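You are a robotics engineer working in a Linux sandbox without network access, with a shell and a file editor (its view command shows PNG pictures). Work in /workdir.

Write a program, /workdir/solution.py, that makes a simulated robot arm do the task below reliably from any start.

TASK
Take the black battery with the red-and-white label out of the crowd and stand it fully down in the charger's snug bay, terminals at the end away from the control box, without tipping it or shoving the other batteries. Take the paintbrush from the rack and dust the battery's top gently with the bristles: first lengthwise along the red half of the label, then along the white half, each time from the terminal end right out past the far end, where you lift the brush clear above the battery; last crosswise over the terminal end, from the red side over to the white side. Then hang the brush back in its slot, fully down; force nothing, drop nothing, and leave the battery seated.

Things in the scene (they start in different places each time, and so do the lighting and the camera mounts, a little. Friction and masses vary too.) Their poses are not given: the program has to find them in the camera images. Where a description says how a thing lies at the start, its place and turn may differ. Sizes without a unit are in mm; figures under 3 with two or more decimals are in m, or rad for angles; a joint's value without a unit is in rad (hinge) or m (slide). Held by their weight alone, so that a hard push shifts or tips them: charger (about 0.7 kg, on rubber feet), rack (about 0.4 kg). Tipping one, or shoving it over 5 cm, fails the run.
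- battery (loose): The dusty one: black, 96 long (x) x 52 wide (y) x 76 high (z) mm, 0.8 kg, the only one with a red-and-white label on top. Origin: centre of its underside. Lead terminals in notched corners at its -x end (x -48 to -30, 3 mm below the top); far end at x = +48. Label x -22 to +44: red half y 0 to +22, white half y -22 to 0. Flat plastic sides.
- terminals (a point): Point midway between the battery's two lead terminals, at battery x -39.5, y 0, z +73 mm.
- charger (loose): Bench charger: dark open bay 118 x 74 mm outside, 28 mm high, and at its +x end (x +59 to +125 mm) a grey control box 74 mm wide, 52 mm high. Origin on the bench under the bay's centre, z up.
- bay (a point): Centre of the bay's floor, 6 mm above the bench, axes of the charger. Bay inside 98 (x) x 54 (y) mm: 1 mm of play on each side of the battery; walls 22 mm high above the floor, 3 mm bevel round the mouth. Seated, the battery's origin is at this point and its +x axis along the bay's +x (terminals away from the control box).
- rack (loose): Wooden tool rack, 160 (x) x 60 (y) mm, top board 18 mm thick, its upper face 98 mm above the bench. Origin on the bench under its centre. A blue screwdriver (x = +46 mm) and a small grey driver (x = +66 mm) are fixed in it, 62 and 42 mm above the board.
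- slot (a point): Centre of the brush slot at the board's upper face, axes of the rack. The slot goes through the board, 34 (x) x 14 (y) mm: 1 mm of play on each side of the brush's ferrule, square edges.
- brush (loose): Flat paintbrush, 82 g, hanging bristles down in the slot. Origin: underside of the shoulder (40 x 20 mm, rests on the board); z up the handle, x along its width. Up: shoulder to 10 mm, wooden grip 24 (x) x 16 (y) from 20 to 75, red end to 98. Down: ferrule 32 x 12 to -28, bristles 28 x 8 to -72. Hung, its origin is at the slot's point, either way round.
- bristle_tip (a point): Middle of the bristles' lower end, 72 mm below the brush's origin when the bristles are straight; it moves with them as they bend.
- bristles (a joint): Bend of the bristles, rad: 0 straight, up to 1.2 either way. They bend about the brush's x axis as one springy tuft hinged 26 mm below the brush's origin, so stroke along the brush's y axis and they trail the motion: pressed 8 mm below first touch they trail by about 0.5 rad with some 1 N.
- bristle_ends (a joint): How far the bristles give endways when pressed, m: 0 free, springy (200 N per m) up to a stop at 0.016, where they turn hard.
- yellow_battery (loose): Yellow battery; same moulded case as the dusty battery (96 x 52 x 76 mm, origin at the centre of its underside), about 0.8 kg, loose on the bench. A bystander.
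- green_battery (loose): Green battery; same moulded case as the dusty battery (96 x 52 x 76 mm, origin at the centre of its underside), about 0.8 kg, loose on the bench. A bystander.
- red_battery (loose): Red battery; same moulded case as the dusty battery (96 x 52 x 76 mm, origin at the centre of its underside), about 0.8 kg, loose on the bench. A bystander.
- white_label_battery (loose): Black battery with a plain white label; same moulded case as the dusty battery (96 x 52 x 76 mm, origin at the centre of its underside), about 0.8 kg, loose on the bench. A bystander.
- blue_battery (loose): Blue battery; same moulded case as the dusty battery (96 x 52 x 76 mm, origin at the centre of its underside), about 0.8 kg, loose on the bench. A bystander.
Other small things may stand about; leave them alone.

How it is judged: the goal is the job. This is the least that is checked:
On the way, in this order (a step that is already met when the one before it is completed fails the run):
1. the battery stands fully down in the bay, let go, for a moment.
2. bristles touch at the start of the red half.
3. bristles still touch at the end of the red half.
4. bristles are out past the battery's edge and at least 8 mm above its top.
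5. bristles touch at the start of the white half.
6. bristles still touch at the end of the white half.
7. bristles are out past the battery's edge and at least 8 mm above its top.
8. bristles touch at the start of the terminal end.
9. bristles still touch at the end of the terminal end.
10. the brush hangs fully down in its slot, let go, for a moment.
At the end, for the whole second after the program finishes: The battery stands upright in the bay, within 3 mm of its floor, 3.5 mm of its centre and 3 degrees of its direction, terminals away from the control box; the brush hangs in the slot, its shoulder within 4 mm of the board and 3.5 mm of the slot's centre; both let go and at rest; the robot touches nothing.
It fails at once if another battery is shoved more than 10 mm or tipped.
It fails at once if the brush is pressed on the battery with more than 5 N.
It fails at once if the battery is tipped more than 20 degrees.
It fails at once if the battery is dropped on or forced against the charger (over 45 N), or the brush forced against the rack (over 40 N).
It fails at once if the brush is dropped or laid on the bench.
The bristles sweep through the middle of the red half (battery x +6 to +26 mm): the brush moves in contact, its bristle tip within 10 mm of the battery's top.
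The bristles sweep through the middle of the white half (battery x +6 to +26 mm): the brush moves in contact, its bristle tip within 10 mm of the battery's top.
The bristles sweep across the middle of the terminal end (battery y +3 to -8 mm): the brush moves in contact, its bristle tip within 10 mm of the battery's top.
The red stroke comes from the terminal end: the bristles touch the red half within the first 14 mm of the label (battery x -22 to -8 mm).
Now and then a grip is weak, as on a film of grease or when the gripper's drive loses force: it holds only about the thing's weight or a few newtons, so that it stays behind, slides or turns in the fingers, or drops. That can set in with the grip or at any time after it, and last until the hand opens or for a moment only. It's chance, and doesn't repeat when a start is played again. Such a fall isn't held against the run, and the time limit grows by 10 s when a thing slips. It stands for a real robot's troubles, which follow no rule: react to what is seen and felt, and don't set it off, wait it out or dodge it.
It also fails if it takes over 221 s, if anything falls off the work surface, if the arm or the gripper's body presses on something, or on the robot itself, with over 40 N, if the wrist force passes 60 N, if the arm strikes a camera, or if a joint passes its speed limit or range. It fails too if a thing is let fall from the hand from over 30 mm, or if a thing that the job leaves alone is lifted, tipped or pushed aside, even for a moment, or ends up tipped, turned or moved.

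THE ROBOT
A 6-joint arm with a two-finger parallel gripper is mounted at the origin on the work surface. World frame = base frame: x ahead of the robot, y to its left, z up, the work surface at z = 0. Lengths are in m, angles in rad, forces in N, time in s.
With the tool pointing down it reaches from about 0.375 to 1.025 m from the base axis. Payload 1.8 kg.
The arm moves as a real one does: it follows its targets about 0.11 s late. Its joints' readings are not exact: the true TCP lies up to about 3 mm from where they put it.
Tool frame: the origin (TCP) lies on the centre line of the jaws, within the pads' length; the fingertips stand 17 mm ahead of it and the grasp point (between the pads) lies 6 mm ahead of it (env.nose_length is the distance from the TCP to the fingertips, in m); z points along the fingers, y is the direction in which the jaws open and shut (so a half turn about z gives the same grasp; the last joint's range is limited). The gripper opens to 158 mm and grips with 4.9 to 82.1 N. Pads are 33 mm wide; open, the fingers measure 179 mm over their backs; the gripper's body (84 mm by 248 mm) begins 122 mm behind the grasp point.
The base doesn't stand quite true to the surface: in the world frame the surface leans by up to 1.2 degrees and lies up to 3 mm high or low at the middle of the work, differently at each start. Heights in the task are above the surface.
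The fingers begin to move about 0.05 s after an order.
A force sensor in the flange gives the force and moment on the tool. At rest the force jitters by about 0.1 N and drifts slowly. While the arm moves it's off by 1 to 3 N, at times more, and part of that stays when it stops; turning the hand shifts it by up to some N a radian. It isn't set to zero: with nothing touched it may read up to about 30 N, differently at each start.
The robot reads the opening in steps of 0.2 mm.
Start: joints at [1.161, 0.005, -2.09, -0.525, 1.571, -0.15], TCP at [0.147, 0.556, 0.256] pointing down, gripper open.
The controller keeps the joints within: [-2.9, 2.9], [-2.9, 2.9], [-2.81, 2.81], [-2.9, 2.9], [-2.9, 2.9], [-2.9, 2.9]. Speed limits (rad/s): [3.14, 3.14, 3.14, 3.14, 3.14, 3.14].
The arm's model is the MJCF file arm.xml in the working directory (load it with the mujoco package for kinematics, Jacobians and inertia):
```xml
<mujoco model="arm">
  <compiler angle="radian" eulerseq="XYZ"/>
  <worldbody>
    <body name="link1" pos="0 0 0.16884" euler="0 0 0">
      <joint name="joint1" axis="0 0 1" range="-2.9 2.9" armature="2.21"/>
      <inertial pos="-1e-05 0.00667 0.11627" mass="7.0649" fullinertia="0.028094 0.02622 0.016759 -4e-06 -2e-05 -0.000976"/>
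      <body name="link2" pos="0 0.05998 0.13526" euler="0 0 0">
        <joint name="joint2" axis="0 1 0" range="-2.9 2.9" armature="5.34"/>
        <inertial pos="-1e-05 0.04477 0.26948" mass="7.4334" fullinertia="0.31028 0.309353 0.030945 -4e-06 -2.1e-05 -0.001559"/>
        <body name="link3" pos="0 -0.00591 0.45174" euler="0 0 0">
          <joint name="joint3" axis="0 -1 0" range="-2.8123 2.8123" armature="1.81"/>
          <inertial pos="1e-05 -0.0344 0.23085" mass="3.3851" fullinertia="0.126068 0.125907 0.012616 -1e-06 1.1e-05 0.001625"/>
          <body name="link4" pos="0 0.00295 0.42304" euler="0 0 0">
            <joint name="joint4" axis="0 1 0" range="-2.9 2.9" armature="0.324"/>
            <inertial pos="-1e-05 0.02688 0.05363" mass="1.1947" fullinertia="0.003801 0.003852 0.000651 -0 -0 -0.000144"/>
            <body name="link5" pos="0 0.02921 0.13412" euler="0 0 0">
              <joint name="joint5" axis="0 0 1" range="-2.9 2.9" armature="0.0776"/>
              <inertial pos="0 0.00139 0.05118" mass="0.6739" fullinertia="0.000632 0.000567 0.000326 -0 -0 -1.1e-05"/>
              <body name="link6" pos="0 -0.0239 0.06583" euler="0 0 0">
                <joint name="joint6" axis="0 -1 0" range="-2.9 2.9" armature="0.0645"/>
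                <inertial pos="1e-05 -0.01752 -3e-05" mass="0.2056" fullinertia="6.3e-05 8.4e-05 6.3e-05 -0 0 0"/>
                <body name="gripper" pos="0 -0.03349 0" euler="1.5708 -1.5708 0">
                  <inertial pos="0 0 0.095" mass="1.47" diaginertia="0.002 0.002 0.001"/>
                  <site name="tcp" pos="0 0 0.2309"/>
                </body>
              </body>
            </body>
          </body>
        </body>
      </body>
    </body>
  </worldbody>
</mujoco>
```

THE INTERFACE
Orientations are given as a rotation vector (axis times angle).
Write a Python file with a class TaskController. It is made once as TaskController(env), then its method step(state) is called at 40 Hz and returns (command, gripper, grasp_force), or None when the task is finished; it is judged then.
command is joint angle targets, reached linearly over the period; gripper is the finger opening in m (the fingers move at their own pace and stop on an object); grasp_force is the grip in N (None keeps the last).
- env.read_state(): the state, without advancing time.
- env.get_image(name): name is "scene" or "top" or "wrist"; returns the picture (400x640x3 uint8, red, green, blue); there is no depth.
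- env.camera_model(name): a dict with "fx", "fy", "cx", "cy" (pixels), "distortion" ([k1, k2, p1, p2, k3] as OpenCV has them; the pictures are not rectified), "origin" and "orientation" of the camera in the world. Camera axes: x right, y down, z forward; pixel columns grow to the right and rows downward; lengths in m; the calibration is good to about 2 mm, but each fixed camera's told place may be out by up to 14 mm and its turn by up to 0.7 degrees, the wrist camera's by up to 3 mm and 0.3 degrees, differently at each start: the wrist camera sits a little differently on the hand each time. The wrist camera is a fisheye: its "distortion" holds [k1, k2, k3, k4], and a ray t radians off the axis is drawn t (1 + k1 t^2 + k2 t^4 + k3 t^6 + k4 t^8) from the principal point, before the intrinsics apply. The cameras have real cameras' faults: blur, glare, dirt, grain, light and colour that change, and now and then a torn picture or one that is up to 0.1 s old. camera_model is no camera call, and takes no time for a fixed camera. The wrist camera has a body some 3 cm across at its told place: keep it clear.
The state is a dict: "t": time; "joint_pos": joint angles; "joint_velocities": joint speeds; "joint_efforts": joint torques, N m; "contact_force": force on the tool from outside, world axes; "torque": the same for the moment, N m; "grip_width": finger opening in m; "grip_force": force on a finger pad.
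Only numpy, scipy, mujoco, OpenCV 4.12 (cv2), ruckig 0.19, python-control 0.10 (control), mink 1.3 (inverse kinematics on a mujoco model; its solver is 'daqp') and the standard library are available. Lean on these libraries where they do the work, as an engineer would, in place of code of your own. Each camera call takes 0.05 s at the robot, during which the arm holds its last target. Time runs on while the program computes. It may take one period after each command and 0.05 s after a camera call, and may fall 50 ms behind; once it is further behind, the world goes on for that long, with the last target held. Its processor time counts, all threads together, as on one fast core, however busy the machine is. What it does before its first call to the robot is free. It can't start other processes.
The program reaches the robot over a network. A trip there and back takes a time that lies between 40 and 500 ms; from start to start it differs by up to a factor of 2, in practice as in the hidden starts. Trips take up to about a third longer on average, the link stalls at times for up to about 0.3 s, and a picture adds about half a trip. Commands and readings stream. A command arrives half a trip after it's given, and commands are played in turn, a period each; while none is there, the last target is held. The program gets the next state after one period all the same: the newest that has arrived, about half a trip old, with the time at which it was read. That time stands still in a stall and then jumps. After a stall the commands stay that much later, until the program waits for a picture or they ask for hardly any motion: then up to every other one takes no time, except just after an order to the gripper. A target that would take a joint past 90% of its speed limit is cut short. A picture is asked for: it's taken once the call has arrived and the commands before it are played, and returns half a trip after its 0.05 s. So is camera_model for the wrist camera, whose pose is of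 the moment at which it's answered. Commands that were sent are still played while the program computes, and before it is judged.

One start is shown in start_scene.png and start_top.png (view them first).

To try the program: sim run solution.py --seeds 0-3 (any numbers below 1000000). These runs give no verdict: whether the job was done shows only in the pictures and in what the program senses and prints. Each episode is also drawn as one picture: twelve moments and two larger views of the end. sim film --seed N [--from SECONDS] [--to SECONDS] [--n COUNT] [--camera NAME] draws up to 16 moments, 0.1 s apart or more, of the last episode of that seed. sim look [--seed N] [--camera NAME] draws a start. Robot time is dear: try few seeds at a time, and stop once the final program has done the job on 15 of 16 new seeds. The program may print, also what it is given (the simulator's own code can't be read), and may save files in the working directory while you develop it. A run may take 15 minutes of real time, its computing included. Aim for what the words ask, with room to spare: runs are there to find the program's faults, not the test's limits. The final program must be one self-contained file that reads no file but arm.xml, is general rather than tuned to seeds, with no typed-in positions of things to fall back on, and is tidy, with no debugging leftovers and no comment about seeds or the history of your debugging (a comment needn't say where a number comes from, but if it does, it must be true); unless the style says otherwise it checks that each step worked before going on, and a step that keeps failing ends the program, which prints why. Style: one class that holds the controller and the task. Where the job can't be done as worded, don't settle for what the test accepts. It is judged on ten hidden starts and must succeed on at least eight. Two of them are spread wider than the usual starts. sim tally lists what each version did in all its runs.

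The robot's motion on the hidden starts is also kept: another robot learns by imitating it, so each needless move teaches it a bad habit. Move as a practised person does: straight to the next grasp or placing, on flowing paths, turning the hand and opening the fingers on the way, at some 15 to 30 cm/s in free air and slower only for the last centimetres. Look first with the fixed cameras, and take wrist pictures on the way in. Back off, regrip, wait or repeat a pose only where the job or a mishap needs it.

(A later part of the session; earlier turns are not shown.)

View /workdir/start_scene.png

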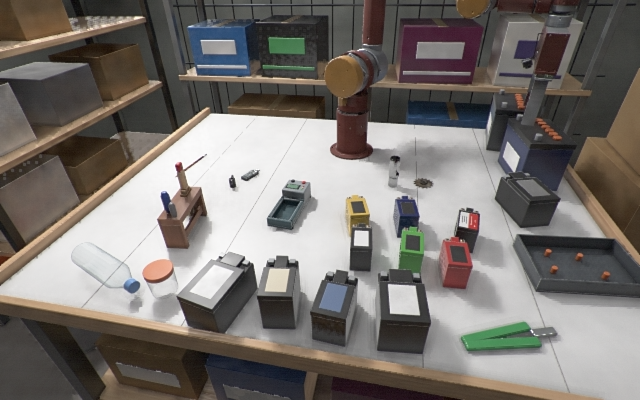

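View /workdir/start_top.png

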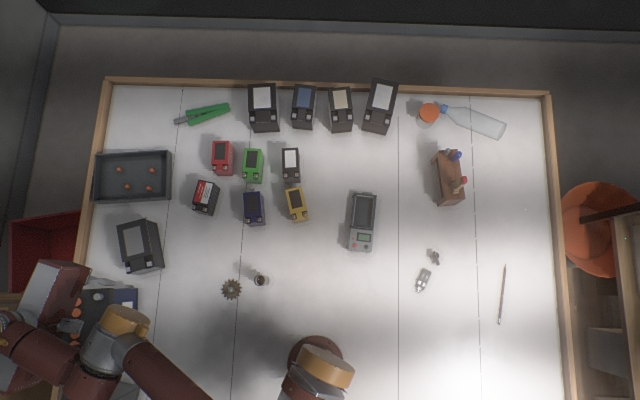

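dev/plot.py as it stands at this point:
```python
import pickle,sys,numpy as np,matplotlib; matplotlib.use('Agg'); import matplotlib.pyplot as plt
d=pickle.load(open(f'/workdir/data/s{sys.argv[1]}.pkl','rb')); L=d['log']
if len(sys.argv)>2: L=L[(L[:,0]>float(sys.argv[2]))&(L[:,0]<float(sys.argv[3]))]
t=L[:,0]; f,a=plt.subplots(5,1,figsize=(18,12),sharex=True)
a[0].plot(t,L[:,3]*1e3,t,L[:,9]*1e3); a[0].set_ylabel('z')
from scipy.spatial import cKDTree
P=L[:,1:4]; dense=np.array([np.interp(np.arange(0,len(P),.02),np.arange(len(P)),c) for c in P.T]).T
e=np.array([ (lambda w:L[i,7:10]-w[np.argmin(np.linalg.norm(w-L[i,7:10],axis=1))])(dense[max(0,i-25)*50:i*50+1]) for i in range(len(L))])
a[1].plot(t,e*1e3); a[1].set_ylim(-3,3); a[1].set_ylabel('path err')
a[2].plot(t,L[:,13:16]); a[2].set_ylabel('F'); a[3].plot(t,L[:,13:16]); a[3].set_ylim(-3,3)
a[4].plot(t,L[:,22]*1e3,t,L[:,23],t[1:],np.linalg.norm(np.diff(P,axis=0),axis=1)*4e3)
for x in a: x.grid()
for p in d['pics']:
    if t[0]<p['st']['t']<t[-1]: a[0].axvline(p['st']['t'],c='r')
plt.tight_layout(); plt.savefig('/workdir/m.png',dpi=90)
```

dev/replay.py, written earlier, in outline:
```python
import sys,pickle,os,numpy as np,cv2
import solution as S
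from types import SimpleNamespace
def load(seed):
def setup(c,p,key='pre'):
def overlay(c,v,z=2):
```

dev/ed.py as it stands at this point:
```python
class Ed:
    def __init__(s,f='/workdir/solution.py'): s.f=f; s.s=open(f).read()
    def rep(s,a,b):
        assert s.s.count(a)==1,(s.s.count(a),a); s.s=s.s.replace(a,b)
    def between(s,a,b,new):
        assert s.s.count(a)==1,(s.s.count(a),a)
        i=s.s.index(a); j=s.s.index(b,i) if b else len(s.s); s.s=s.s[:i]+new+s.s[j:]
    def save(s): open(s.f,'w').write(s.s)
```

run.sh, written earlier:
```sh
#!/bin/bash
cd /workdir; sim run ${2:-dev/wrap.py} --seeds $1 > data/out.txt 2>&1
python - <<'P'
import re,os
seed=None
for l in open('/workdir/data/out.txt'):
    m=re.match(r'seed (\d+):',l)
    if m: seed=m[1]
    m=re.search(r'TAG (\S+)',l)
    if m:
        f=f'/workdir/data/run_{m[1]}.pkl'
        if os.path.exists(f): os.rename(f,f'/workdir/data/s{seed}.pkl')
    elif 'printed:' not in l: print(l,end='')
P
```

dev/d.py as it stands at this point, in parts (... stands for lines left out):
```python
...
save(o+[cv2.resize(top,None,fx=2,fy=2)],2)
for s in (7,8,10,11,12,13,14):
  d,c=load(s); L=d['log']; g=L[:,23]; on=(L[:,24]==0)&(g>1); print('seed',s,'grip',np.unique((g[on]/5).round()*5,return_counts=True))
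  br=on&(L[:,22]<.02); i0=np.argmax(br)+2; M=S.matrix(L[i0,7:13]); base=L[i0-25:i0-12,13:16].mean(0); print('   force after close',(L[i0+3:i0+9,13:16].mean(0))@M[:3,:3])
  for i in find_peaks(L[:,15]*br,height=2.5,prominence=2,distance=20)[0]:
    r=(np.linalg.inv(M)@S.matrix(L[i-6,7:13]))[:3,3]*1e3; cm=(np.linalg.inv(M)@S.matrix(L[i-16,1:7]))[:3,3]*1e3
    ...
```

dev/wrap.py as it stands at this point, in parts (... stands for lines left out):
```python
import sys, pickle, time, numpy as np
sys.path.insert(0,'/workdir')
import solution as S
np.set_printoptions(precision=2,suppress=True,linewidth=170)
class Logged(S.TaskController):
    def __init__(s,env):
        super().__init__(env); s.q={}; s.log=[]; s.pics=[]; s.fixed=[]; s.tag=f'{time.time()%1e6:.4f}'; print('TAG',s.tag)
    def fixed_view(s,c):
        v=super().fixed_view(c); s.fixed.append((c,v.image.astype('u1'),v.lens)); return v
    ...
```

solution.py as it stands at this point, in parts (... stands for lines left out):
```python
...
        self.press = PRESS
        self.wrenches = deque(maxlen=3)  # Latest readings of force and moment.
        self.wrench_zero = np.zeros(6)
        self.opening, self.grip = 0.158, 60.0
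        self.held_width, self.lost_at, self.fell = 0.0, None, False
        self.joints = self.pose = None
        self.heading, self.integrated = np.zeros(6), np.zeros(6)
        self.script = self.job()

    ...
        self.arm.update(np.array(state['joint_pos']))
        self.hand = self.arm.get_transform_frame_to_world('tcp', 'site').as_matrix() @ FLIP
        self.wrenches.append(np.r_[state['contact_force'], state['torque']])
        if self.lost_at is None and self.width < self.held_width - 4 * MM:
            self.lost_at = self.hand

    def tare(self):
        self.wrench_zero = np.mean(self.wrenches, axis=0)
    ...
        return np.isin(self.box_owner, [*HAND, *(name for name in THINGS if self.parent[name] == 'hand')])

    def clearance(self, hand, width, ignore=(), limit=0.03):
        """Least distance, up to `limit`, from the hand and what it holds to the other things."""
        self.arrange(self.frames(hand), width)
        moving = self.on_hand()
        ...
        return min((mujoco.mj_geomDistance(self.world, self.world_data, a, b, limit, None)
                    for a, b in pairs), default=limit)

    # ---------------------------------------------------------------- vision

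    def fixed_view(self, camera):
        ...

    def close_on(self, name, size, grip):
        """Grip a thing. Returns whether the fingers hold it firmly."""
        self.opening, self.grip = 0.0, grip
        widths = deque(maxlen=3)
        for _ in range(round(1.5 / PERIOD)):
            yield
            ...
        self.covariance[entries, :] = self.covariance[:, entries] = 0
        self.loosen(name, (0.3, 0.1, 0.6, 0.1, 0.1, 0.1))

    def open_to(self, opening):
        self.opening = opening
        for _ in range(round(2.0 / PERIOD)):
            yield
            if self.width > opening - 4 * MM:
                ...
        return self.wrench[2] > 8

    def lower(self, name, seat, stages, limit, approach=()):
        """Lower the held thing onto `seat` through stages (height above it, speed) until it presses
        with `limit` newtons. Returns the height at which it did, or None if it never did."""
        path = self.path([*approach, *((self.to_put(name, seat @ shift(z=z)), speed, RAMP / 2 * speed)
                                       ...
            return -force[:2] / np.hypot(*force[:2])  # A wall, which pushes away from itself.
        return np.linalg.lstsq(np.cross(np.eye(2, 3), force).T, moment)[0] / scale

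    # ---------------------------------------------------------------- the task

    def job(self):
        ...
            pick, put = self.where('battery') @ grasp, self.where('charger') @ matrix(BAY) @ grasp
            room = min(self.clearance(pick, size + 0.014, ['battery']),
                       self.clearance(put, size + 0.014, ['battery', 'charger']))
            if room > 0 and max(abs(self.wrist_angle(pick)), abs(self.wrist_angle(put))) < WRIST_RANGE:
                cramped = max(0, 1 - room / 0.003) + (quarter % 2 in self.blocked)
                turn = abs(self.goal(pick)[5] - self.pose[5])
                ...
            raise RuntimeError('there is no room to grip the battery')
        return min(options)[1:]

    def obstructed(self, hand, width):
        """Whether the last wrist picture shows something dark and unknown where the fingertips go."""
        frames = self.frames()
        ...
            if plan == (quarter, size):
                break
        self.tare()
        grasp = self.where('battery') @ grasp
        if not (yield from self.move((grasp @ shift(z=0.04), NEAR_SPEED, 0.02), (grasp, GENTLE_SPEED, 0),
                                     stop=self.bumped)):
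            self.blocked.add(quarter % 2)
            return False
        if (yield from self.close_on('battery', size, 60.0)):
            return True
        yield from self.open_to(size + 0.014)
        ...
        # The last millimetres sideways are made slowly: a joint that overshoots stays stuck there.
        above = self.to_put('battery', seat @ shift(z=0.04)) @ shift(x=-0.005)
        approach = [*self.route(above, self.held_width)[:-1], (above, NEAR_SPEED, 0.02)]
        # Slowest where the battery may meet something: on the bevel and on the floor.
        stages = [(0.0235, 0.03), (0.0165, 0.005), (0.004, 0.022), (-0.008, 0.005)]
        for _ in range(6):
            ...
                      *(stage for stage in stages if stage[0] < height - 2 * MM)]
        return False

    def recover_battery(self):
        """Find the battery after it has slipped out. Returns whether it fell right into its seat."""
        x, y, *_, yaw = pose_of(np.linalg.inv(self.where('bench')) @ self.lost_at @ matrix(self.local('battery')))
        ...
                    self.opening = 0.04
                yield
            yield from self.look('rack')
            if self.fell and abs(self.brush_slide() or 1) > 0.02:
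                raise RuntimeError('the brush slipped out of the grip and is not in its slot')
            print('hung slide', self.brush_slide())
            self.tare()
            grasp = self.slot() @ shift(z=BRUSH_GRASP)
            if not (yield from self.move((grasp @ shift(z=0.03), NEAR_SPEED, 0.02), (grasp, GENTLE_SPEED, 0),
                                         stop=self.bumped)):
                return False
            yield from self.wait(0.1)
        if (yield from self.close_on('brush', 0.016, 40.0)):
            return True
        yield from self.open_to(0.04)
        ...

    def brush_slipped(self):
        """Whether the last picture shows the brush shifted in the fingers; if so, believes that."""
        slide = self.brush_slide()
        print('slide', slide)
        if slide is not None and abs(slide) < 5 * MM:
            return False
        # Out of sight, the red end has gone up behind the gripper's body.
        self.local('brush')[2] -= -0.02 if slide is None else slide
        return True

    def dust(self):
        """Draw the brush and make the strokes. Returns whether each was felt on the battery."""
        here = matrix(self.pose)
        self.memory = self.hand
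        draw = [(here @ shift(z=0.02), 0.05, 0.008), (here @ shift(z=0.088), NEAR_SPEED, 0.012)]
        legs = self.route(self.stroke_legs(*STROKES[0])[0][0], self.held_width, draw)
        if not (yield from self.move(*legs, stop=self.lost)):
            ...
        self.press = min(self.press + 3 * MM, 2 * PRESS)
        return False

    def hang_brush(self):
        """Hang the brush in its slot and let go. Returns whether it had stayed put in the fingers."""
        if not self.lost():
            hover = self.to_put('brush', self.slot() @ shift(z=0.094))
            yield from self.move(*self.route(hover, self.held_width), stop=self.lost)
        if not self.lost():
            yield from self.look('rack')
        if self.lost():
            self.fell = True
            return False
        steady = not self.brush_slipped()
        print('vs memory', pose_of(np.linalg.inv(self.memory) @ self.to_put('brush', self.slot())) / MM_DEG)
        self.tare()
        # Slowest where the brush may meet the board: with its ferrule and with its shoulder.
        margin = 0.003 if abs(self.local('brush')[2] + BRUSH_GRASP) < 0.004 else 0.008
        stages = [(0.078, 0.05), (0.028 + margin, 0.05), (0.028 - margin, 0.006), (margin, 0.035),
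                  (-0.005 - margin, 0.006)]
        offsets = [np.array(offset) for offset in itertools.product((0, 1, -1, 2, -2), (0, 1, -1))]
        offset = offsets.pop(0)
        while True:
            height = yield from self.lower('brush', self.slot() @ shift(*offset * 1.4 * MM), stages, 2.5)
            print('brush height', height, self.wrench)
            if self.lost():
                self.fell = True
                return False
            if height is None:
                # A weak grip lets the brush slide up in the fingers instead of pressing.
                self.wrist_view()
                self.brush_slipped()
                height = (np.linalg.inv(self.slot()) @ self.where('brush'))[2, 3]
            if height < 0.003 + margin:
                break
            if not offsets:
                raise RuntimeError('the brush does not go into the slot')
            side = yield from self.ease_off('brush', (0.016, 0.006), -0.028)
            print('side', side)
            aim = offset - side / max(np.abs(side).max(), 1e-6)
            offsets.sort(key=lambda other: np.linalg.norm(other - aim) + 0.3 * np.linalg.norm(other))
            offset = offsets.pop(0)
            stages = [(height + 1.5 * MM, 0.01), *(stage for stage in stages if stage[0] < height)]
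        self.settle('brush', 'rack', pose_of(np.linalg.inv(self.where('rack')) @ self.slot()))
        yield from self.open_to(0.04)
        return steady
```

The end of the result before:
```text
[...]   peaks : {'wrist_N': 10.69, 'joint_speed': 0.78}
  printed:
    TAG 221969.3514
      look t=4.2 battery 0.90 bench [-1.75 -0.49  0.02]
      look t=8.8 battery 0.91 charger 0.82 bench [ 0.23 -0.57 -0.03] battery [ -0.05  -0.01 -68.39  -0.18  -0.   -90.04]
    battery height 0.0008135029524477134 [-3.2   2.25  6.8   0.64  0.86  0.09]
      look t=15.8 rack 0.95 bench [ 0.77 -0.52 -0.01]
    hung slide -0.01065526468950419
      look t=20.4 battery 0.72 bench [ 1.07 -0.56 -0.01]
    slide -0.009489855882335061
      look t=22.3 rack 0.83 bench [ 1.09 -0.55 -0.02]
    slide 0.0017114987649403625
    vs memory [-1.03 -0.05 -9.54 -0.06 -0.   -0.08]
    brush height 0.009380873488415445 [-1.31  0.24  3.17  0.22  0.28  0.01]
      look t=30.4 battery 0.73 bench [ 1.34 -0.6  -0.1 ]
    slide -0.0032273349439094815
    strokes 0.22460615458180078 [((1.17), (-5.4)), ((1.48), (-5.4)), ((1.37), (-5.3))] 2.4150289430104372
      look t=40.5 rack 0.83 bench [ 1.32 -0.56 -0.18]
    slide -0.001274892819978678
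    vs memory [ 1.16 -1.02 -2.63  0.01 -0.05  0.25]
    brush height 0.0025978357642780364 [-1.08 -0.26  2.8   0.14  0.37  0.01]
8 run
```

```bash
cd /workdir && sed -i "s/s.tag=f'{time.time()%1e6:.4f}'/s.tag=f'{time.time()%1e6:.4f}_{os.urandom(4).hex()}'/; s/^import sys, pickle, time,/import os, sys, pickle, time,/" dev/wrap.py && mv data/s7.pkl data/s8.pkl && python dev/plot.py 13 3 15 && cat > dev/d.py <<'E'
from replay import *
from scipy.signal import find_peaks
import mujoco
class Env:
    def __init__(s,d): s.f={n:(im,l) for n,im,l in d['fixed']}
    def get_image(s,n): return s.f[n][0]
    def camera_model(s,n): return s.f[n][1]
def opts(c):
  for q in range(4):
    size=(.096 if q%2 else .052); g=S.shift(z=S.BATTERY_GRASP,yaw=q*np.pi/2); pick,put=c.where('battery')@g,c.where('charger')@S.matrix(S.BAY)@g
    print('  ',q,c.clearance(pick,size+.014,['battery']),c.clearance(put,size+.014,['battery','charger']),c.wrist_angle(pick),c.wrist_angle(put))
d,c=load(9); print(len(d['fixed']),len(d['pics']),d['log'].shape); c.env=Env(d); c.hand=S.matrix(d['log'][0,7:13]); c.assume('brush',S.SLOT,(.5,.5,.1,.1,.1,.5),'rack'); print(c.survey(list(S.LAYERS)))
for n in S.LAYERS: print(n,c.local(n)/S.MM_DEG)
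opts(c); print(mujoco.__version__)
for s in (8,10,11,12,13,14):
  d,c=load(s); L=d['log']; g=L[:,23]; on=(L[:,24]==0)&(g>1); print('seed',s,'grip',np.unique((g[on]/5).round()*5,return_counts=True))
  br=on&(L[:,22]<.02); i0=np.argmax(br)+2; M=S.matrix(L[i0,7:13]); base=L[i0-25:i0-12,13:16].mean(0); print('   force after close',(L[i0+3:i0+9,13:16].mean(0))@M[:3,:3])
  for i in find_peaks(L[:,15]*br,height=2.5,prominence=2,distance=20)[0]:
    r=(np.linalg.inv(M)@S.matrix(L[i-6,7:13]))[:3,3]*1e3; cm=(np.linalg.inv(M)@S.matrix(L[i-16,1:7]))[:3,3]*1e3
    if abs(r[:2]).max()<6: print('    ',L[i,0].round(1),r,'cmd',cm[:2],L[i,13:16])
E
cd dev && python d.py
```

View /workdir/m.png

```text
2 0 (1, 25)
[]
battery [489.32 172.91   0.     0.     0.     6.  ]
yellow battery [421.3   77.33   0.     0.     0.     6.  ]
green battery [620.51 365.26   0.     0.     0.    28.  ]
red battery [470.7  349.33   0.     0.     0.    -4.  ]
blue battery [583.  85.   0.   0.   0.  -2.]
white-label battery [614.88 217.68   0.     0.     0.     4.  ]
charger [491.8  -13.76   0.     0.     0.   188.  ]
rack [ 606.45 -266.87    0.      0.      0.     10.  ]
   0 0.02020346319018462 0.028354487630859616 0.11462108138980476 2.8470294567737735
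   1 0.0 0.03 -1.4561752454050916 1.276233129978877
   2 0.02020346319018459 0.02835448763085961 -3.0269715721999884 -0.2945631968160196
   3 0.0 0.03 1.6854174081847013 -1.865359523610916
3.10.0
seed 8 grip (array([40., 60.]), array([1780,  305]))
   force after close [ 0.07  0.15 -0.32]
     34.6 [ 0.43 -0.93 27.78] cmd [-0.18  0.05] [-1.43  1.5   8.33]
     55.5 [-0.1  -0.8  27.48] cmd [-0.92  0.2 ] [-1.93  1.34  8.6 ]
     57.1 [-1.43 -2.02 27.52] cmd [-2.31 -1.21] [-2.36  2.    9.89]
     58.7 [-0.01 -2.35 27.52] cmd [-0.91 -1.21] [-2.7   2.49  9.87]
     60.2 [ 1.44 -2.1  27.52] cmd [ 0.49 -1.21] [-3.24  2.55 11.16]
     62.1 [ 2.31 -2.07 27.53] cmd [ 1.89 -1.22] [-3.19  1.52  8.58]
seed 10 grip (array([40., 60.]), array([707, 365]))
   force after close [ 0.07 -0.13 -0.87]
seed 11 grip (array([ 5., 25., 30., 40., 60.]), array([  1, 370,   1, 638, 304]))
   force after close [ 0.3   0.06 -1.22]
seed 12 grip (array([20., 40., 60.]), array([   1, 1191,  293]))
   force after close [-0.68  0.32 -0.38]
     45.3 [ 0.99 -1.12 26.86] cmd [ 0.07 -0.45] [-3.61  2.79  9.76]
seed 13 grip (array([ 0., 30., 40., 60.]), array([   1,   16, 1541,  286]))
   force after close [-0.65  0.25  0.26]
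     29.9 [-0.2  -1.56 27.84] cmd [-1.13 -0.44] [-1.48  0.71  7.97]
     31.3 [ 0.51 -1.51 27.86] cmd [-1.09 -1.83] [-1.41  0.73  8.38]
     33.0 [-1.35 -2.71 27.91] cmd [-2.49 -1.83] [-1.54  1.24  9.13]
     34.7 [-2.92 -2.54 27.92] cmd [-3.89 -1.82] [-1.14  1.02  7.99]
     36.3 [-2.76 -1.09 27.81] cmd [-3.89 -0.42] [-1.29  1.17  8.33]
     57.3 [-0.68 -0.54 27.67] cmd [-1.66 -0.15] [-0.93  1.4   7.87]
     58.7 [-0.28 -0.64 27.71] cmd [-1.66 -1.56] [-1.09  2.02  8.49]
     60.5 [-2.27 -2.32 27.84] cmd [-3.06 -1.55] [-0.99  1.05  8.45]
seed 14 grip (array([25., 40., 60.]), array([  1, 982, 287]))
   force after close [ 0.09 -0.12 -0.76]
```

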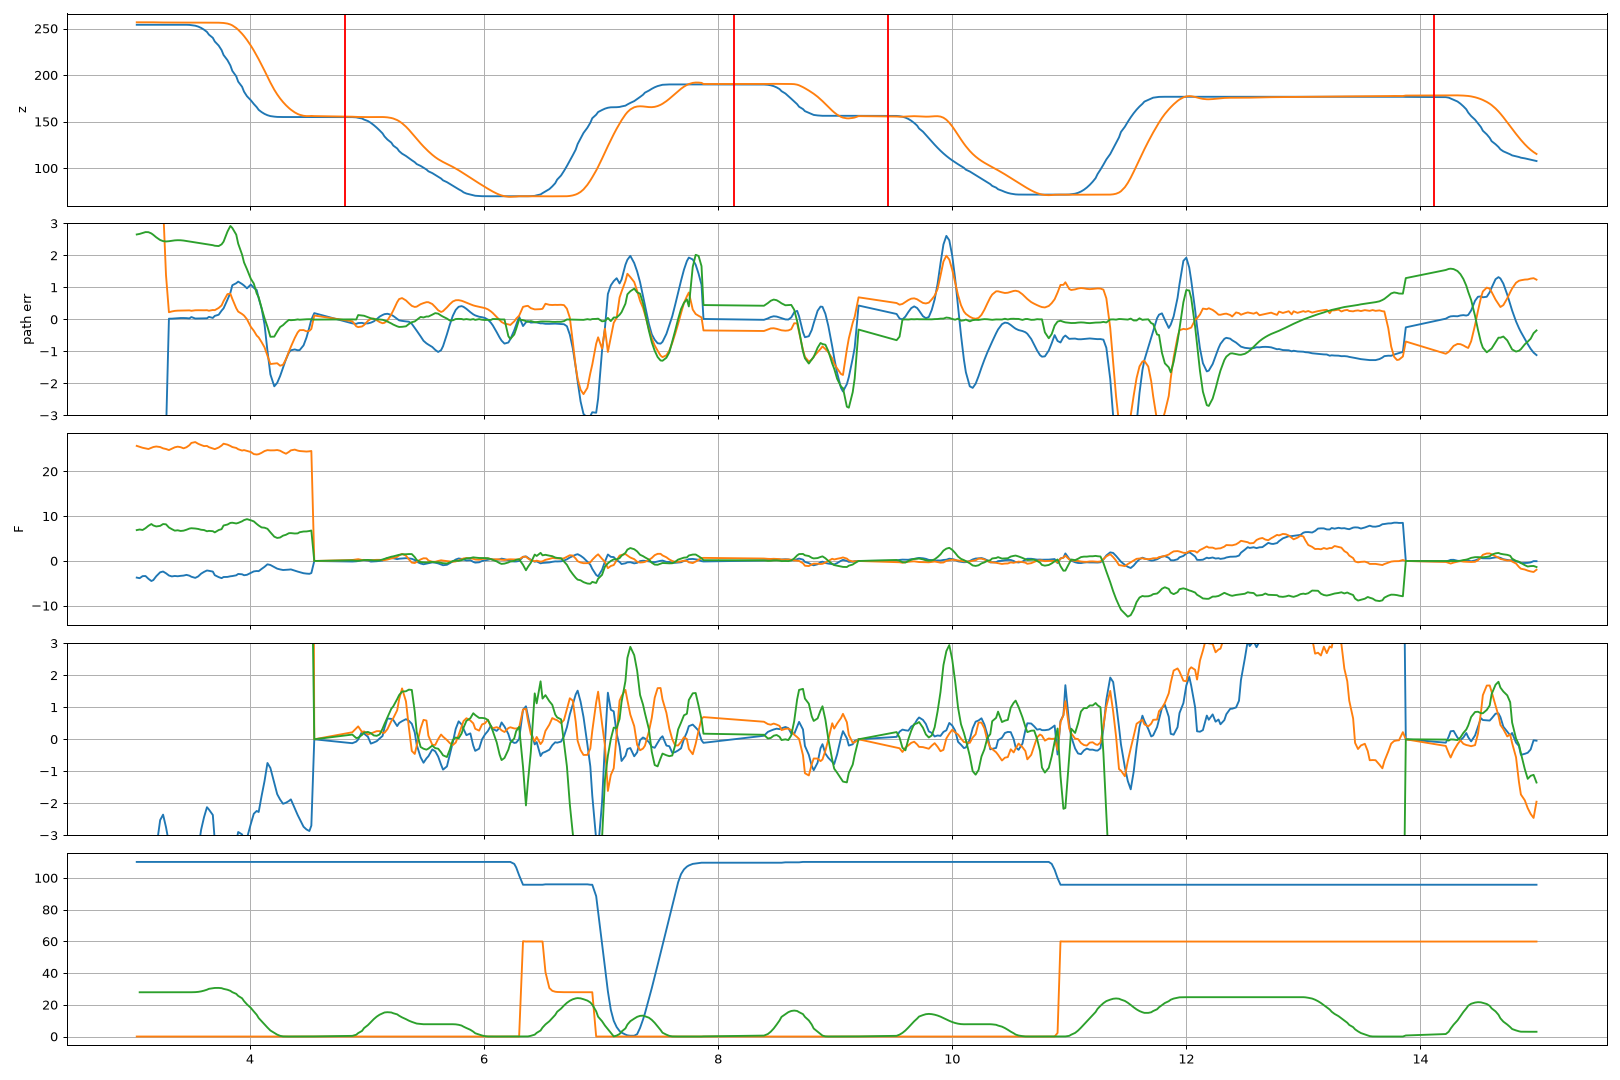

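```bash
cd /workdir && cat > dev/d.py <<'E'
from replay import *
import mujoco
class Env:
    def __init__(s,d): s.f={n:(im,l) for n,im,l in d['fixed']}
    def get_image(s,n): return s.f[n][0]
    def camera_model(s,n): return s.f[n][1]
d,c=load(9); c.env=Env(d); c.hand=S.matrix(d['log'][0,7:13]); c.assume('brush',S.SLOT,(.5,.5,.1,.1,.1,.5),'rack'); c.survey(list(S.LAYERS))
g=c.where('battery')@S.shift(z=S.BATTERY_GRASP,yaw=np.pi/2)
for tol,it,fl in ((1e-6,35,0),(1e-9,200,0),(1e-4,50,0),(1e-5,50,0),(1e-6,50,1)):
    c.world.opt.ccd_tolerance=tol; c.world.opt.ccd_iterations=it; c.world.opt.disableflags=int(mujoco.mjtDisableBit.mjDSBL_NATIVECCD)*fl
    rng=np.random.default_rng(0)
    r=[c.clearance(g@S.shift(*rng.uniform(-.002,.002,3)),.11,['battery']) for _ in range(500)]
    print(tol,it,fl,c.clearance(g,.11,['battery']),np.mean(np.array(r)<.002),np.percentile(r,[0,50,100])*1e3)
for s in (3,4,5,6,8,10,11,12,13,14):
  d,c=load(s); L=d['log']; br=(L[:,24]==0)&(L[:,23]>1)&(L[:,22]<.02); print('seed',s)
  st=np.flatnonzero(br[1:]&~br[:-1])+1; en=np.flatnonzero(~br[1:]&br[:-1])
  for a,b in zip(st,en):
    if b-a<30: continue
    M=S.matrix(L[a-4,7:13]); R=(np.linalg.inv(M)@S.matrix(L[a:b+1,7:13]))[:,:3,3]*1e3; C=(np.linalg.inv(M)@S.matrix(L[a:b+1,1:7]))[:,:3,3]*1e3
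    print('  pick: closed',R[8],'at 15 up',R[np.argmax(R[:,2]>12)],'at 27',R[np.argmax(R[:,2]>26)])
    for i in np.flatnonzero((R[:-1,2]>28.6)&(R[1:,2]<=28.6)):
        ok=R[i:i+30,2].min()<26
        print('    ',round(L[a+i,0],1),'meas',R[i,:2],'cmd',C[i-8,:2],'OK' if ok else 'x')
    print('     end',R[-1],L[b,13:16]@M[:3,:3])
E
cd dev && python d.py
```

```text
1e-06 35 0 0.0 0.092 [ 0.   14.58 16.64]
1e-09 200 0 0.0 0.092 [ 0.   14.58 16.64]
0.0001 50 0 0.0 0.092 [ 0.   14.58 16.64]
1e-05 50 0 0.0 0.092 [ 0.   14.58 16.64]
1e-06 50 1 0.014671593520068431 0.0 [12.69 14.74 16.65]
seed 3
seed 4
seed 5
seed 6
seed 8
  pick: closed [-0.11  0.19 -0.18] at 15 up [-0.64  0.65 12.34] at 27 [-1.15  0.88 28.88]
     34.0 meas [-0.32 -0.2 ] cmd [-0.26  0.21] x
     35.6 meas [-1.63  2.03] cmd [-1.63  1.57] OK
     35.9 meas [-1.19  1.74] cmd [-1.64  1.6 ] OK
     end [-1.21  1.23 -0.21] [-0.36 -0.01  1.97]
  pick: closed [ 0.27 -0.2   0.86] at 15 up [ 0.62 -0.54 12.06] at 27 [-0.41  0.22 27.21]
     55.4 meas [ 1.48 -2.22] cmd [ 0.47 -1.05] x
     55.8 meas [ 0.43 -1.32] cmd [ 0.95 -1.77] x
     63.7 meas [ 2.18 -0.88] cmd [ 1.88 -1.05] OK
     end [ 2.27 -1.01  0.76] [-1.21  0.44  1.82]
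seed 10
  pick: closed [-0.09  0.14 -0.16] at 15 up [-0.38  0.51 13.91] at 27 [-0.68  1.13 28.94]
     37.3 meas [-0.37  0.4 ] cmd [-0.37  0.57] OK
     end [-0.08  0.09 -0.16] [0.07 0.63 2.08]
seed 11
  pick: closed [-0.19  0.06 -0.2 ] at 15 up [-0.43  0.25 13.6 ] at 27 [-1.18  0.56 27.94]
     27.2 meas [-0.11 -0.33] cmd [-0.27 -0.14] OK
     end [ 0.34 -0.33 -0.19] [-0.11  0.29  1.86]
  pick: closed [-0.02 -0.03  0.26] at 15 up [ 0.31 -0.15 12.15] at 27 [-0.83  0.33 27.42]
     46.1 meas [0.16 0.35] cmd [-0.15  0.64] OK
     end [0.4  0.22 0.23] [-0.19  1.38  1.49]
seed 12
  pick: closed [-0.26  0.13 -0.33] at 15 up [-0.37  0.37 12.91] at 27 [-1.19  0.68 26.64]
     25.3 meas [-0.82 -0.57] cmd [-0.55 -0.59] OK
     end [-0.39 -0.67 -0.25] [-0.73  0.24  2.37]
  pick: closed [ 0.12 -0.1   0.9 ] at 15 up [ 0.14 -0.31 12.7 ] at 27 [ 0.01  0.15 28.74]
     44.8 meas [0.56 0.25] cmd [0.6  0.37] x
     47.6 meas [-0.44  1.86] cmd [-0.8   1.74] OK
     end [-0.05  2.01  0.43] [-1.09  0.51  2.03]
seed 13
  pick: closed [ 0.16 -0.15  0.18] at 15 up [-0.25 -0.07 13.05] at 27 [-0.94  0.21 26.38]
     29.5 meas [-0.89 -1.27] cmd [-0.98 -0.57] x
     31.0 meas [-0.   -1.29] cmd [-0.95 -1.96] x
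     32.7 meas [-2.09 -2.22] cmd [-2.35 -1.96] x
     34.4 meas [-3.45 -2.22] cmd [-3.75 -1.95] x
     36.0 meas [-3.57 -1.07] cmd [-3.75 -0.55] x
     37.6 meas [-1.72  0.48] cmd [-2.34  0.84] OK
     end [-1.79  0.6   0.17] [-0.58  0.23  2.05]
  pick: closed [-0.03  0.06  0.14] at 15 up [ 0.06 -0.08 12.68] at 27 [-0.87  0.44 28.28]
     56.7 meas [-0.16 -0.71] cmd [ 0.2  -0.82] x
     58.4 meas [ 1.19 -1.45] cmd [ 0.2  -2.23] x
     60.2 meas [-0.99 -2.54] cmd [-1.2  -2.23] x
     61.8 meas [-1.16 -1.72] cmd [-1.2  -0.83] OK
     end [-0.63 -0.94  0.13] [-0.46  0.19  2.14]
seed 14
  pick: closed [-0.24  0.19 -0.3 ] at 15 up [-0.53  0.59 12.86] at 27 [-1.23  0.84 26.73]
     23.8 meas [-1.42 -0.19] cmd [-1.17  0.14] OK
     end [-1.09 -0.37 -0.33] [-0.24 -0.37  0.27]
  pick: closed [ 0.13 -0.06  0.72] at 15 up [ 0.52 -0.3  12.31] at 27 [-0.54  0.4  27.98]
     42.3 meas [ 0.65 -1.22] cmd [ 1.14 -1.12] OK
     end [ 1.69 -1.35  0.51] [-0.62 -0.15  1.91]
```

```bash
cd /workdir && cat > dev/d.py <<'E'
from replay import *
import mujoco, matplotlib; matplotlib.use('Agg'); import matplotlib.pyplot as plt
d,c=load(10); setup(c,d['pics'][1],'post'); rng=np.random.default_rng(0); R=[]
for k in range(1500):
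    n=rng.choice(['rack','charger','yellow battery']); T=c.where(n)@S.matrix(np.r_[rng.uniform(-.12,.12,2),rng.uniform(.08,.26),rng.normal(0,.01,2),rng.uniform(-3,3)]); r=[]
    for fl in (0,1):
        c.world.opt.disableflags=int(mujoco.mjtDisableBit.mjDSBL_NATIVECCD)*fl; r.append(c.clearance(T,.096))
    R.append(r)
R=np.array(R)*1e3; m=(R[:,0]>0)&(R[:,0]<15); print(m.sum(),np.percentile((R[:,1]-R[:,0])[m],[0,1,5,50,95,99,100]), (R[:,0]==0).sum(), R[R[:,0]<0,1].max())
f,ax=plt.subplots(4,6,figsize=(20,12))
for k,s in enumerate((8,10,11,12,13,14)):
  d,c=load(s); L=d['log']
  for row,(sel,n) in enumerate((((L[:,22]>.09),260),((L[:,22]<.02),150))):
    br=(L[:,24]==0)&(L[:,23]>1)&sel
    pt=[p['st']['t'] for p in d['pics'] if p['pre'][2]['battery' if row==0 else 'brush']=='hand']; t0=pt[0] if row==0 else pt[1]
    W=L[(L[:,0]>t0-1.2)&(L[:,0]<t0+3)]; t=W[:,0]-t0
    a=lambda P:np.arctan2(P[:,1],P[:,0]); r=lambda P:np.hypot(P[:,0],P[:,1]); j=np.searchsorted(t,2.0); r0=r(W[:,1:3])[j]
    ax[2*row,k].plot(t,(a(W[:,1:3])-a(W[:,1:3])[j])*r0*1e3,t,(a(W[:,7:9])-a(W[:,1:3])[j])*r0*1e3,t,W[:,15]/3)
    ax[2*row+1,k].plot(t,(r(W[:,1:3])-r0)*1e3,t,(r(W[:,7:9])-r0)*1e3,t,(W[:,9]-W[-1,9])*50)
for a in ax.flat: a.set_ylim(-4,4); a.grid()
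plt.tight_layout(); plt.savefig('/workdir/m.png',dpi=80)
E
cd dev && python d.py
```

View /workdir/m.png

```text
172 [-184.63 -136.52  -91.63   -0.      0.      0.67    3.09] 68 -0.003677780153019171
```

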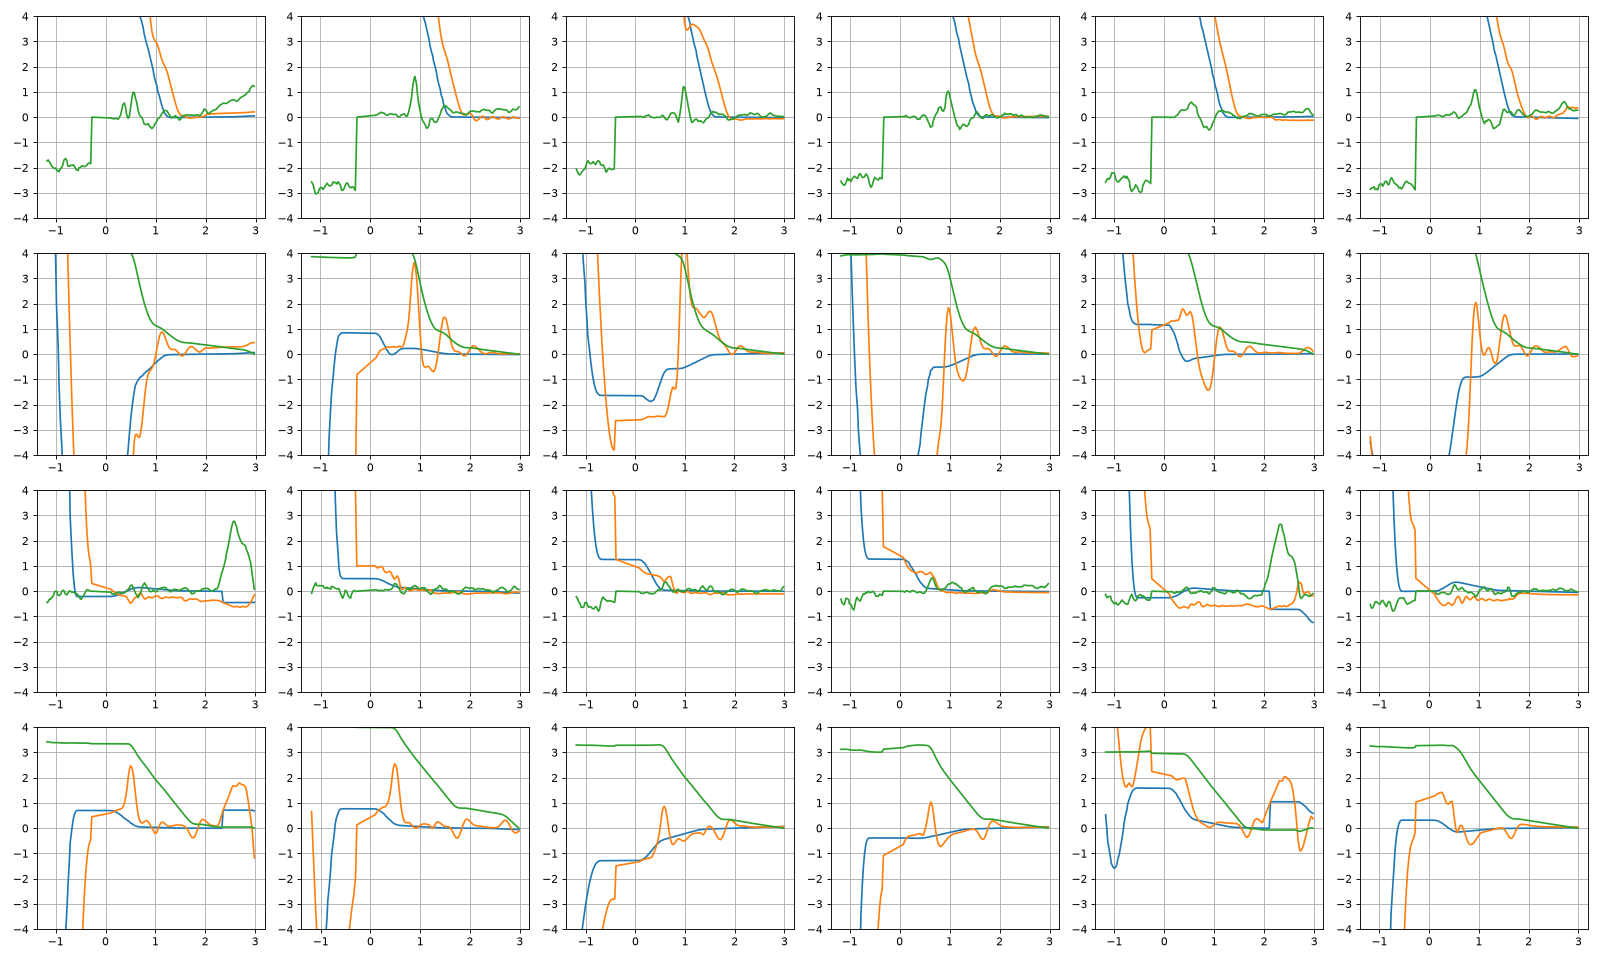

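```bash
cd /workdir && cp solution.py dev/v9.py && cat > dev/e.py <<'E'
from ed import Ed
e=Ed()
e.between('''        """Least distance, up to `limit`, from the hand''','''    # ---------------------------------------------------------------- vision''','''        """Least gap, up to `limit`, from the hand and what it holds to the other things.

        It is taken along the boxes' separating axes: mj_geomDistance can give 0 for distant boxes.
        """
        self.arrange(self.frames(hand), width)
        moving = self.on_hand()
        still = ~moving & ~np.isin(self.box_owner, ignore)
        centre, radius = self.world_data.geom_xpos, self.world.geom_rbound
        near = np.linalg.norm(centre[:, None] - centre, axis=2) < radius[:, None] + radius + limit
        a, b = np.nonzero(np.outer(moving, still) & near)
        axes = self.world_data.geom_xmat.reshape(-1, 3, 3).transpose(0, 2, 1)
        normals = np.hstack([axes[a], axes[b], np.cross(axes[a, :, None], axes[b, None]).reshape(-1, 9, 3)])
        normals /= np.linalg.norm(normals, axis=2, keepdims=True) + 1e-12
        spans = axes * self.world.geom_size[:, :, None]
        vectors = np.hstack([(centre[a] - centre[b])[:, None], spans[a], spans[b]])
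        lengths = np.abs(normals @ vectors.transpose(0, 2, 1))
        return (lengths[..., 0] - lengths[..., 1:].sum(2)).max(1).min(initial=limit)

''')
e.rep('''        self.held_width, self.lost_at, self.fell = 0.0, None, False
''','''        self.held_width, self.lost_at, self.fell = 0.0, None, False
        self.last_slide = 0.0  # Latest reading of brush_slide with the brush where it was believed to be.
''')
e.rep('''        if self.lost_at is None and self.width < self.held_width - 4 * MM:
            self.lost_at = self.hand
''','''        if self.held_width and not self.lost():
            if self.width < self.held_width - 4 * MM:
                self.lost_at = self.hand
            elif state['grip_force'] < 0.75 * self.grip:
                self.grip = FIRMEST_GRIP
''')
e.rep('''TRIES = 4
''','''BATTERY_GRIP, BRUSH_GRIP, FIRMEST_GRIP = 60.0, 40.0, 82.0
TRIES = 4
''')
e.rep("self.opening, self.grip = 0.158, 60.0","self.opening, self.grip = 0.158, BATTERY_GRIP")
e.rep("self.close_on('battery', size, 60.0)","self.close_on('battery', size, BATTERY_GRIP)")
e.rep("self.close_on('brush', 0.016, 40.0)","self.close_on('brush', 0.016, BRUSH_GRIP)")
e.rep('''        self.opening, self.grip = 0.0, grip
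''','''        self.opening, self.grip, self.held_width = 0.0, grip, 0.0
''')
e.rep('''    def open_to(self, opening):
        self.opening = opening
''','''    def open_to(self, opening):
        self.opening, self.held_width = opening, 0.0
''')
e.between('''        """Lower the held thing onto `seat` through''','''    # ---------------------------------------------------------------- the task''','''        """Lower the held thing onto `seat` through stages (height above it, speed) until the force
        jumps by `limit` newtons. Returns the height at which it did, or None if it never did."""
        path = self.path([*approach, *((self.to_put(name, seat @ shift(z=z)), speed, RAMP / 2 * speed)
                                       for z, speed in stages)])
        near = self.to_put(name, seat @ shift(z=stages[0][0]))[2, 3]
        tick, forces = 0, deque([0.0], maxlen=16)
        for _ in range(len(path) + round(4.0 / PERIOD)):
            # A stalled link must not let the commands run far ahead of what has been felt.
            felt = path[max(tick - 20, 0), 2]
            if felt > near or self.hand[2, 3] < felt + 0.3 * MM or tick < 20:
                tick = min(tick + 1, len(path) - 1)
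            self.pose = path[tick].copy()
            yield
            if self.lost() or self.hand[2, 3] < path[-1, 2] + 0.5 * MM:
                break
            # Rubbing on a wall builds up slowly; a stop comes at once.
            forces.append(self.wrench[2])
            stopped = self.hand[2, 3] < near and forces[-1] > max(forces[0], 0) + limit
            if stopped or self.bumped() or np.hypot(*self.wrench[:2]) > 12:
                self.pose[2] = self.hand[2, 3]
                return (np.linalg.inv(seat) @ self.where(name))[2, 3]
        return None

    def ease_off(self):
        """Take the load off a held thing that has caught on an edge. Returns the wrench it bore."""
        readings = [self.wrench]
        for _ in self.move((shift(z=2 * MM) @ matrix(self.pose), 0.02, 0)):
            yield
            readings.append(self.wrench)
        for _ in self.wait(1.5):
            if self.wrench[2] < 1.5:
                break
            self.pose[2] += 3 * MM * PERIOD
            yield
            readings.append(self.wrench)
        readings = np.array(readings)
        return np.average(readings, axis=0, weights=np.maximum(readings[:, 2], 0.1) ** 2)

    def caught_side(self, wrench):
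        """Where a wrench acts on the battery's underside, above 1 along an axis if near that rim."""
        battery = self.where('battery')
        lever = (self.hand @ shift(z=FLANGE))[:3, 3] - battery[:3, 3]
        force, moment = np.array([wrench[:3], wrench[3:] + np.cross(lever, wrench[:3])]) @ battery[:3, :3]
        if np.hypot(*force[:2]) > 0.8 * force[2]:
            return -force[:2] / np.hypot(*force[:2])  # A wall, which pushes away from itself.
        return np.linalg.lstsq(np.cross(np.eye(2, 3), force).T, moment)[0] / (0.034, 0.012)

''')
e.between('''            if room > 0 and max(abs''','''    def obstructed''','''            if max(abs(self.wrist_angle(pick)), abs(self.wrist_angle(put))) < WRIST_RANGE:
                cramped = max(0, 1 - room / 0.003) + (quarter % 2 in self.blocked)
                turn = abs(self.goal(pick)[5] - self.pose[5])
                options.append((20 * cramped + 4 * (quarter % 2 == 0) + turn, quarter, size))
        return min(options)[1:]

''')
e.rep('''        grasp = self.where('battery') @ grasp
        if not (yield''','''        grasp = self.where('battery') @ grasp
        if self.clearance(grasp, self.opening, ['battery']) < -2 * MM:
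            raise RuntimeError('there is no room to grip the battery')
        if not (yield''')
e.between('''        # Slowest where the battery may meet something''','''    def recover_battery''','''        stages = [(0.0235, 0.03), (-0.008, 0.006)]
        for _ in range(6):
            height = yield from self.lower('battery', seat, stages, 3.5, approach)
            print('battery height', height, self.wrench)
            # Below the bevel, nothing but the floor can stop the battery.
            if height is None or height < 0.008:
                return height is not None
            # The higher on the bevel it caught, the further it must move from the side that pressed.
            side = self.caught_side((yield from self.ease_off()))
            print('side', side)
            step = np.clip(height - 0.018, 0.8 * MM, 1.6 * MM)
            seat = seat @ shift(*-step * np.sign(side) * (np.abs(side) > min(1, 0.9 * np.abs(side).max())))
            approach, stages = [], [(height + 1.5 * MM, 0.01), stages[-1]]
        return False

''')
e.rep('''            if self.fell and abs(self.brush_slide() or 1) > 0.02:
                raise RuntimeError('the brush slipped out of the grip and is not in its slot')
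            print('hung slide', self.brush_slide())
''','''            slide = self.brush_slide()
            print('hung slide', slide)
            if slide is not None and abs(slide) < 0.02:
                self.last_slide = slide
            elif self.fell:
                raise RuntimeError('the brush slipped out of the grip and is not in its slot')
''')
e.between('''        slide = self.brush_slide()
        print('slide', slide)''','''    def dust''','''        slide = self.brush_slide()
        print('slide', slide)
        if slide is not None and abs(slide - self.last_slide) < 6 * MM:
            self.last_slide = slide
            return False
        # Out of sight, the red end has gone up behind the gripper's body.
        self.local('brush')[2] -= -0.02 if slide is None else slide - self.last_slide
        self.loosen('brush', (1, 0, 5, 0, 1, 0))
        return True

''')
e.rep("        self.memory = self.hand\n","")
e.between('''    def hang_brush(self):''',None,'''    def hang_brush(self):
        """Hang the brush in its slot and let go. Returns whether it had stayed put in the fingers."""
        # The base joint makes its last millimetres slowly: if it overshoots, it stays stuck there.
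        x, y = self.slot()[:2, 3]
        short = np.array([-y, x]) / np.hypot(x, y) * np.sign(x * self.pose[1] - y * self.pose[0])

        def before_slot(back, height):
            return shift(*back * short) @ self.to_put('brush', self.slot() @ shift(z=height))

        if not self.lost():
            yield from self.move(*self.route(before_slot(0.005, 0.094), self.held_width), stop=self.lost)
        if not self.lost():
            yield from self.look('rack')
        if self.lost():
            self.fell = True
            return False
        steady = not self.brush_slipped()
        self.tare()
        # Slowest where the brush may meet the board: with its ferrule and with its shoulder.
        margin = 0.004 if abs(self.local('brush')[2] + BRUSH_GRASP) < 0.004 else 0.008
        approach = [(before_slot(0.001, 0.076), 0.05, 0.005)]
        stages = [(0.028 + margin, 0.05), (0.028 - margin, 0.007), (margin, 0.035), (-0.005 - margin, 0.007)]
        offsets = sorted(itertools.product((0, 1, -1, 2, -2), repeat=2), key=np.linalg.norm)
        for offset in np.array(offsets) * 1.4 * MM:
            height = yield from self.lower('brush', self.slot() @ shift(*offset), stages, 2.5, approach)
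            print('brush height', height, self.wrench)
            if self.lost():
                self.fell = True
                return False
            if height is None:
                # A weak grip lets the brush slide up in the fingers instead of pressing.
                self.wrist_view()
                self.brush_slipped()
                height = (np.linalg.inv(self.slot()) @ self.where('brush'))[2, 3]
            if height < 0.003 + margin:
                break
            yield from self.ease_off()
            approach, stages = [], [(height + 1.5 * MM, 0.01), *(s for s in stages if s[0] < height)]
        else:
            raise RuntimeError('the brush does not go into the slot')
        self.settle('brush', 'rack', pose_of(np.linalg.inv(self.where('rack')) @ self.slot()))
        yield from self.open_to(0.04)
        return steady
''')
e.save()
E
cd dev && python e.py && cat > d.py <<'E'
from replay import *
import v9,time
d,c=load(10); setup(c,d['pics'][1],'post'); rng=np.random.default_rng(0); R=[];tt=np.zeros(2)
for k in range(1500):
    n=rng.choice(['rack','charger','yellow battery']); T=c.where(n)@S.matrix(np.r_[rng.uniform(-.12,.12,2),rng.uniform(.08,.26),rng.normal(0,.01,2),rng.uniform(-3,3)])
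    t0=time.time(); a=v9.TaskController.clearance(c,T,.096); t1=time.time(); b=c.clearance(T,.096); tt+=[t1-t0,time.time()-t1]; R.append([a,b])
R=np.array(R)*1e3; m=(R[:,0]>0)&(R[:,0]<15); print(m.sum(),np.percentile((R[:,1]-R[:,0])[m],[0,1,5,50,95,99,100]), R[R[:,0]<0,1].max(),tt/1.5, c.clearance(S.shift(z=1),.1))
E
python d.py; cd ..; cat > dev/f.sh <<'E'
#!/bin/bash
/workdir/dev/run.sh "$@" | cut -c1-200 | sed 's/np.float64//g; s/(forces smoothed.*limit)//' | grep -v drawn
E
chmod +x dev/f.sh
```

```text
172 [-3.1  -2.6  -1.35 -0.   -0.   -0.   -0.  ] -0.003677780153005239 [0.49 0.56] 0.03
```

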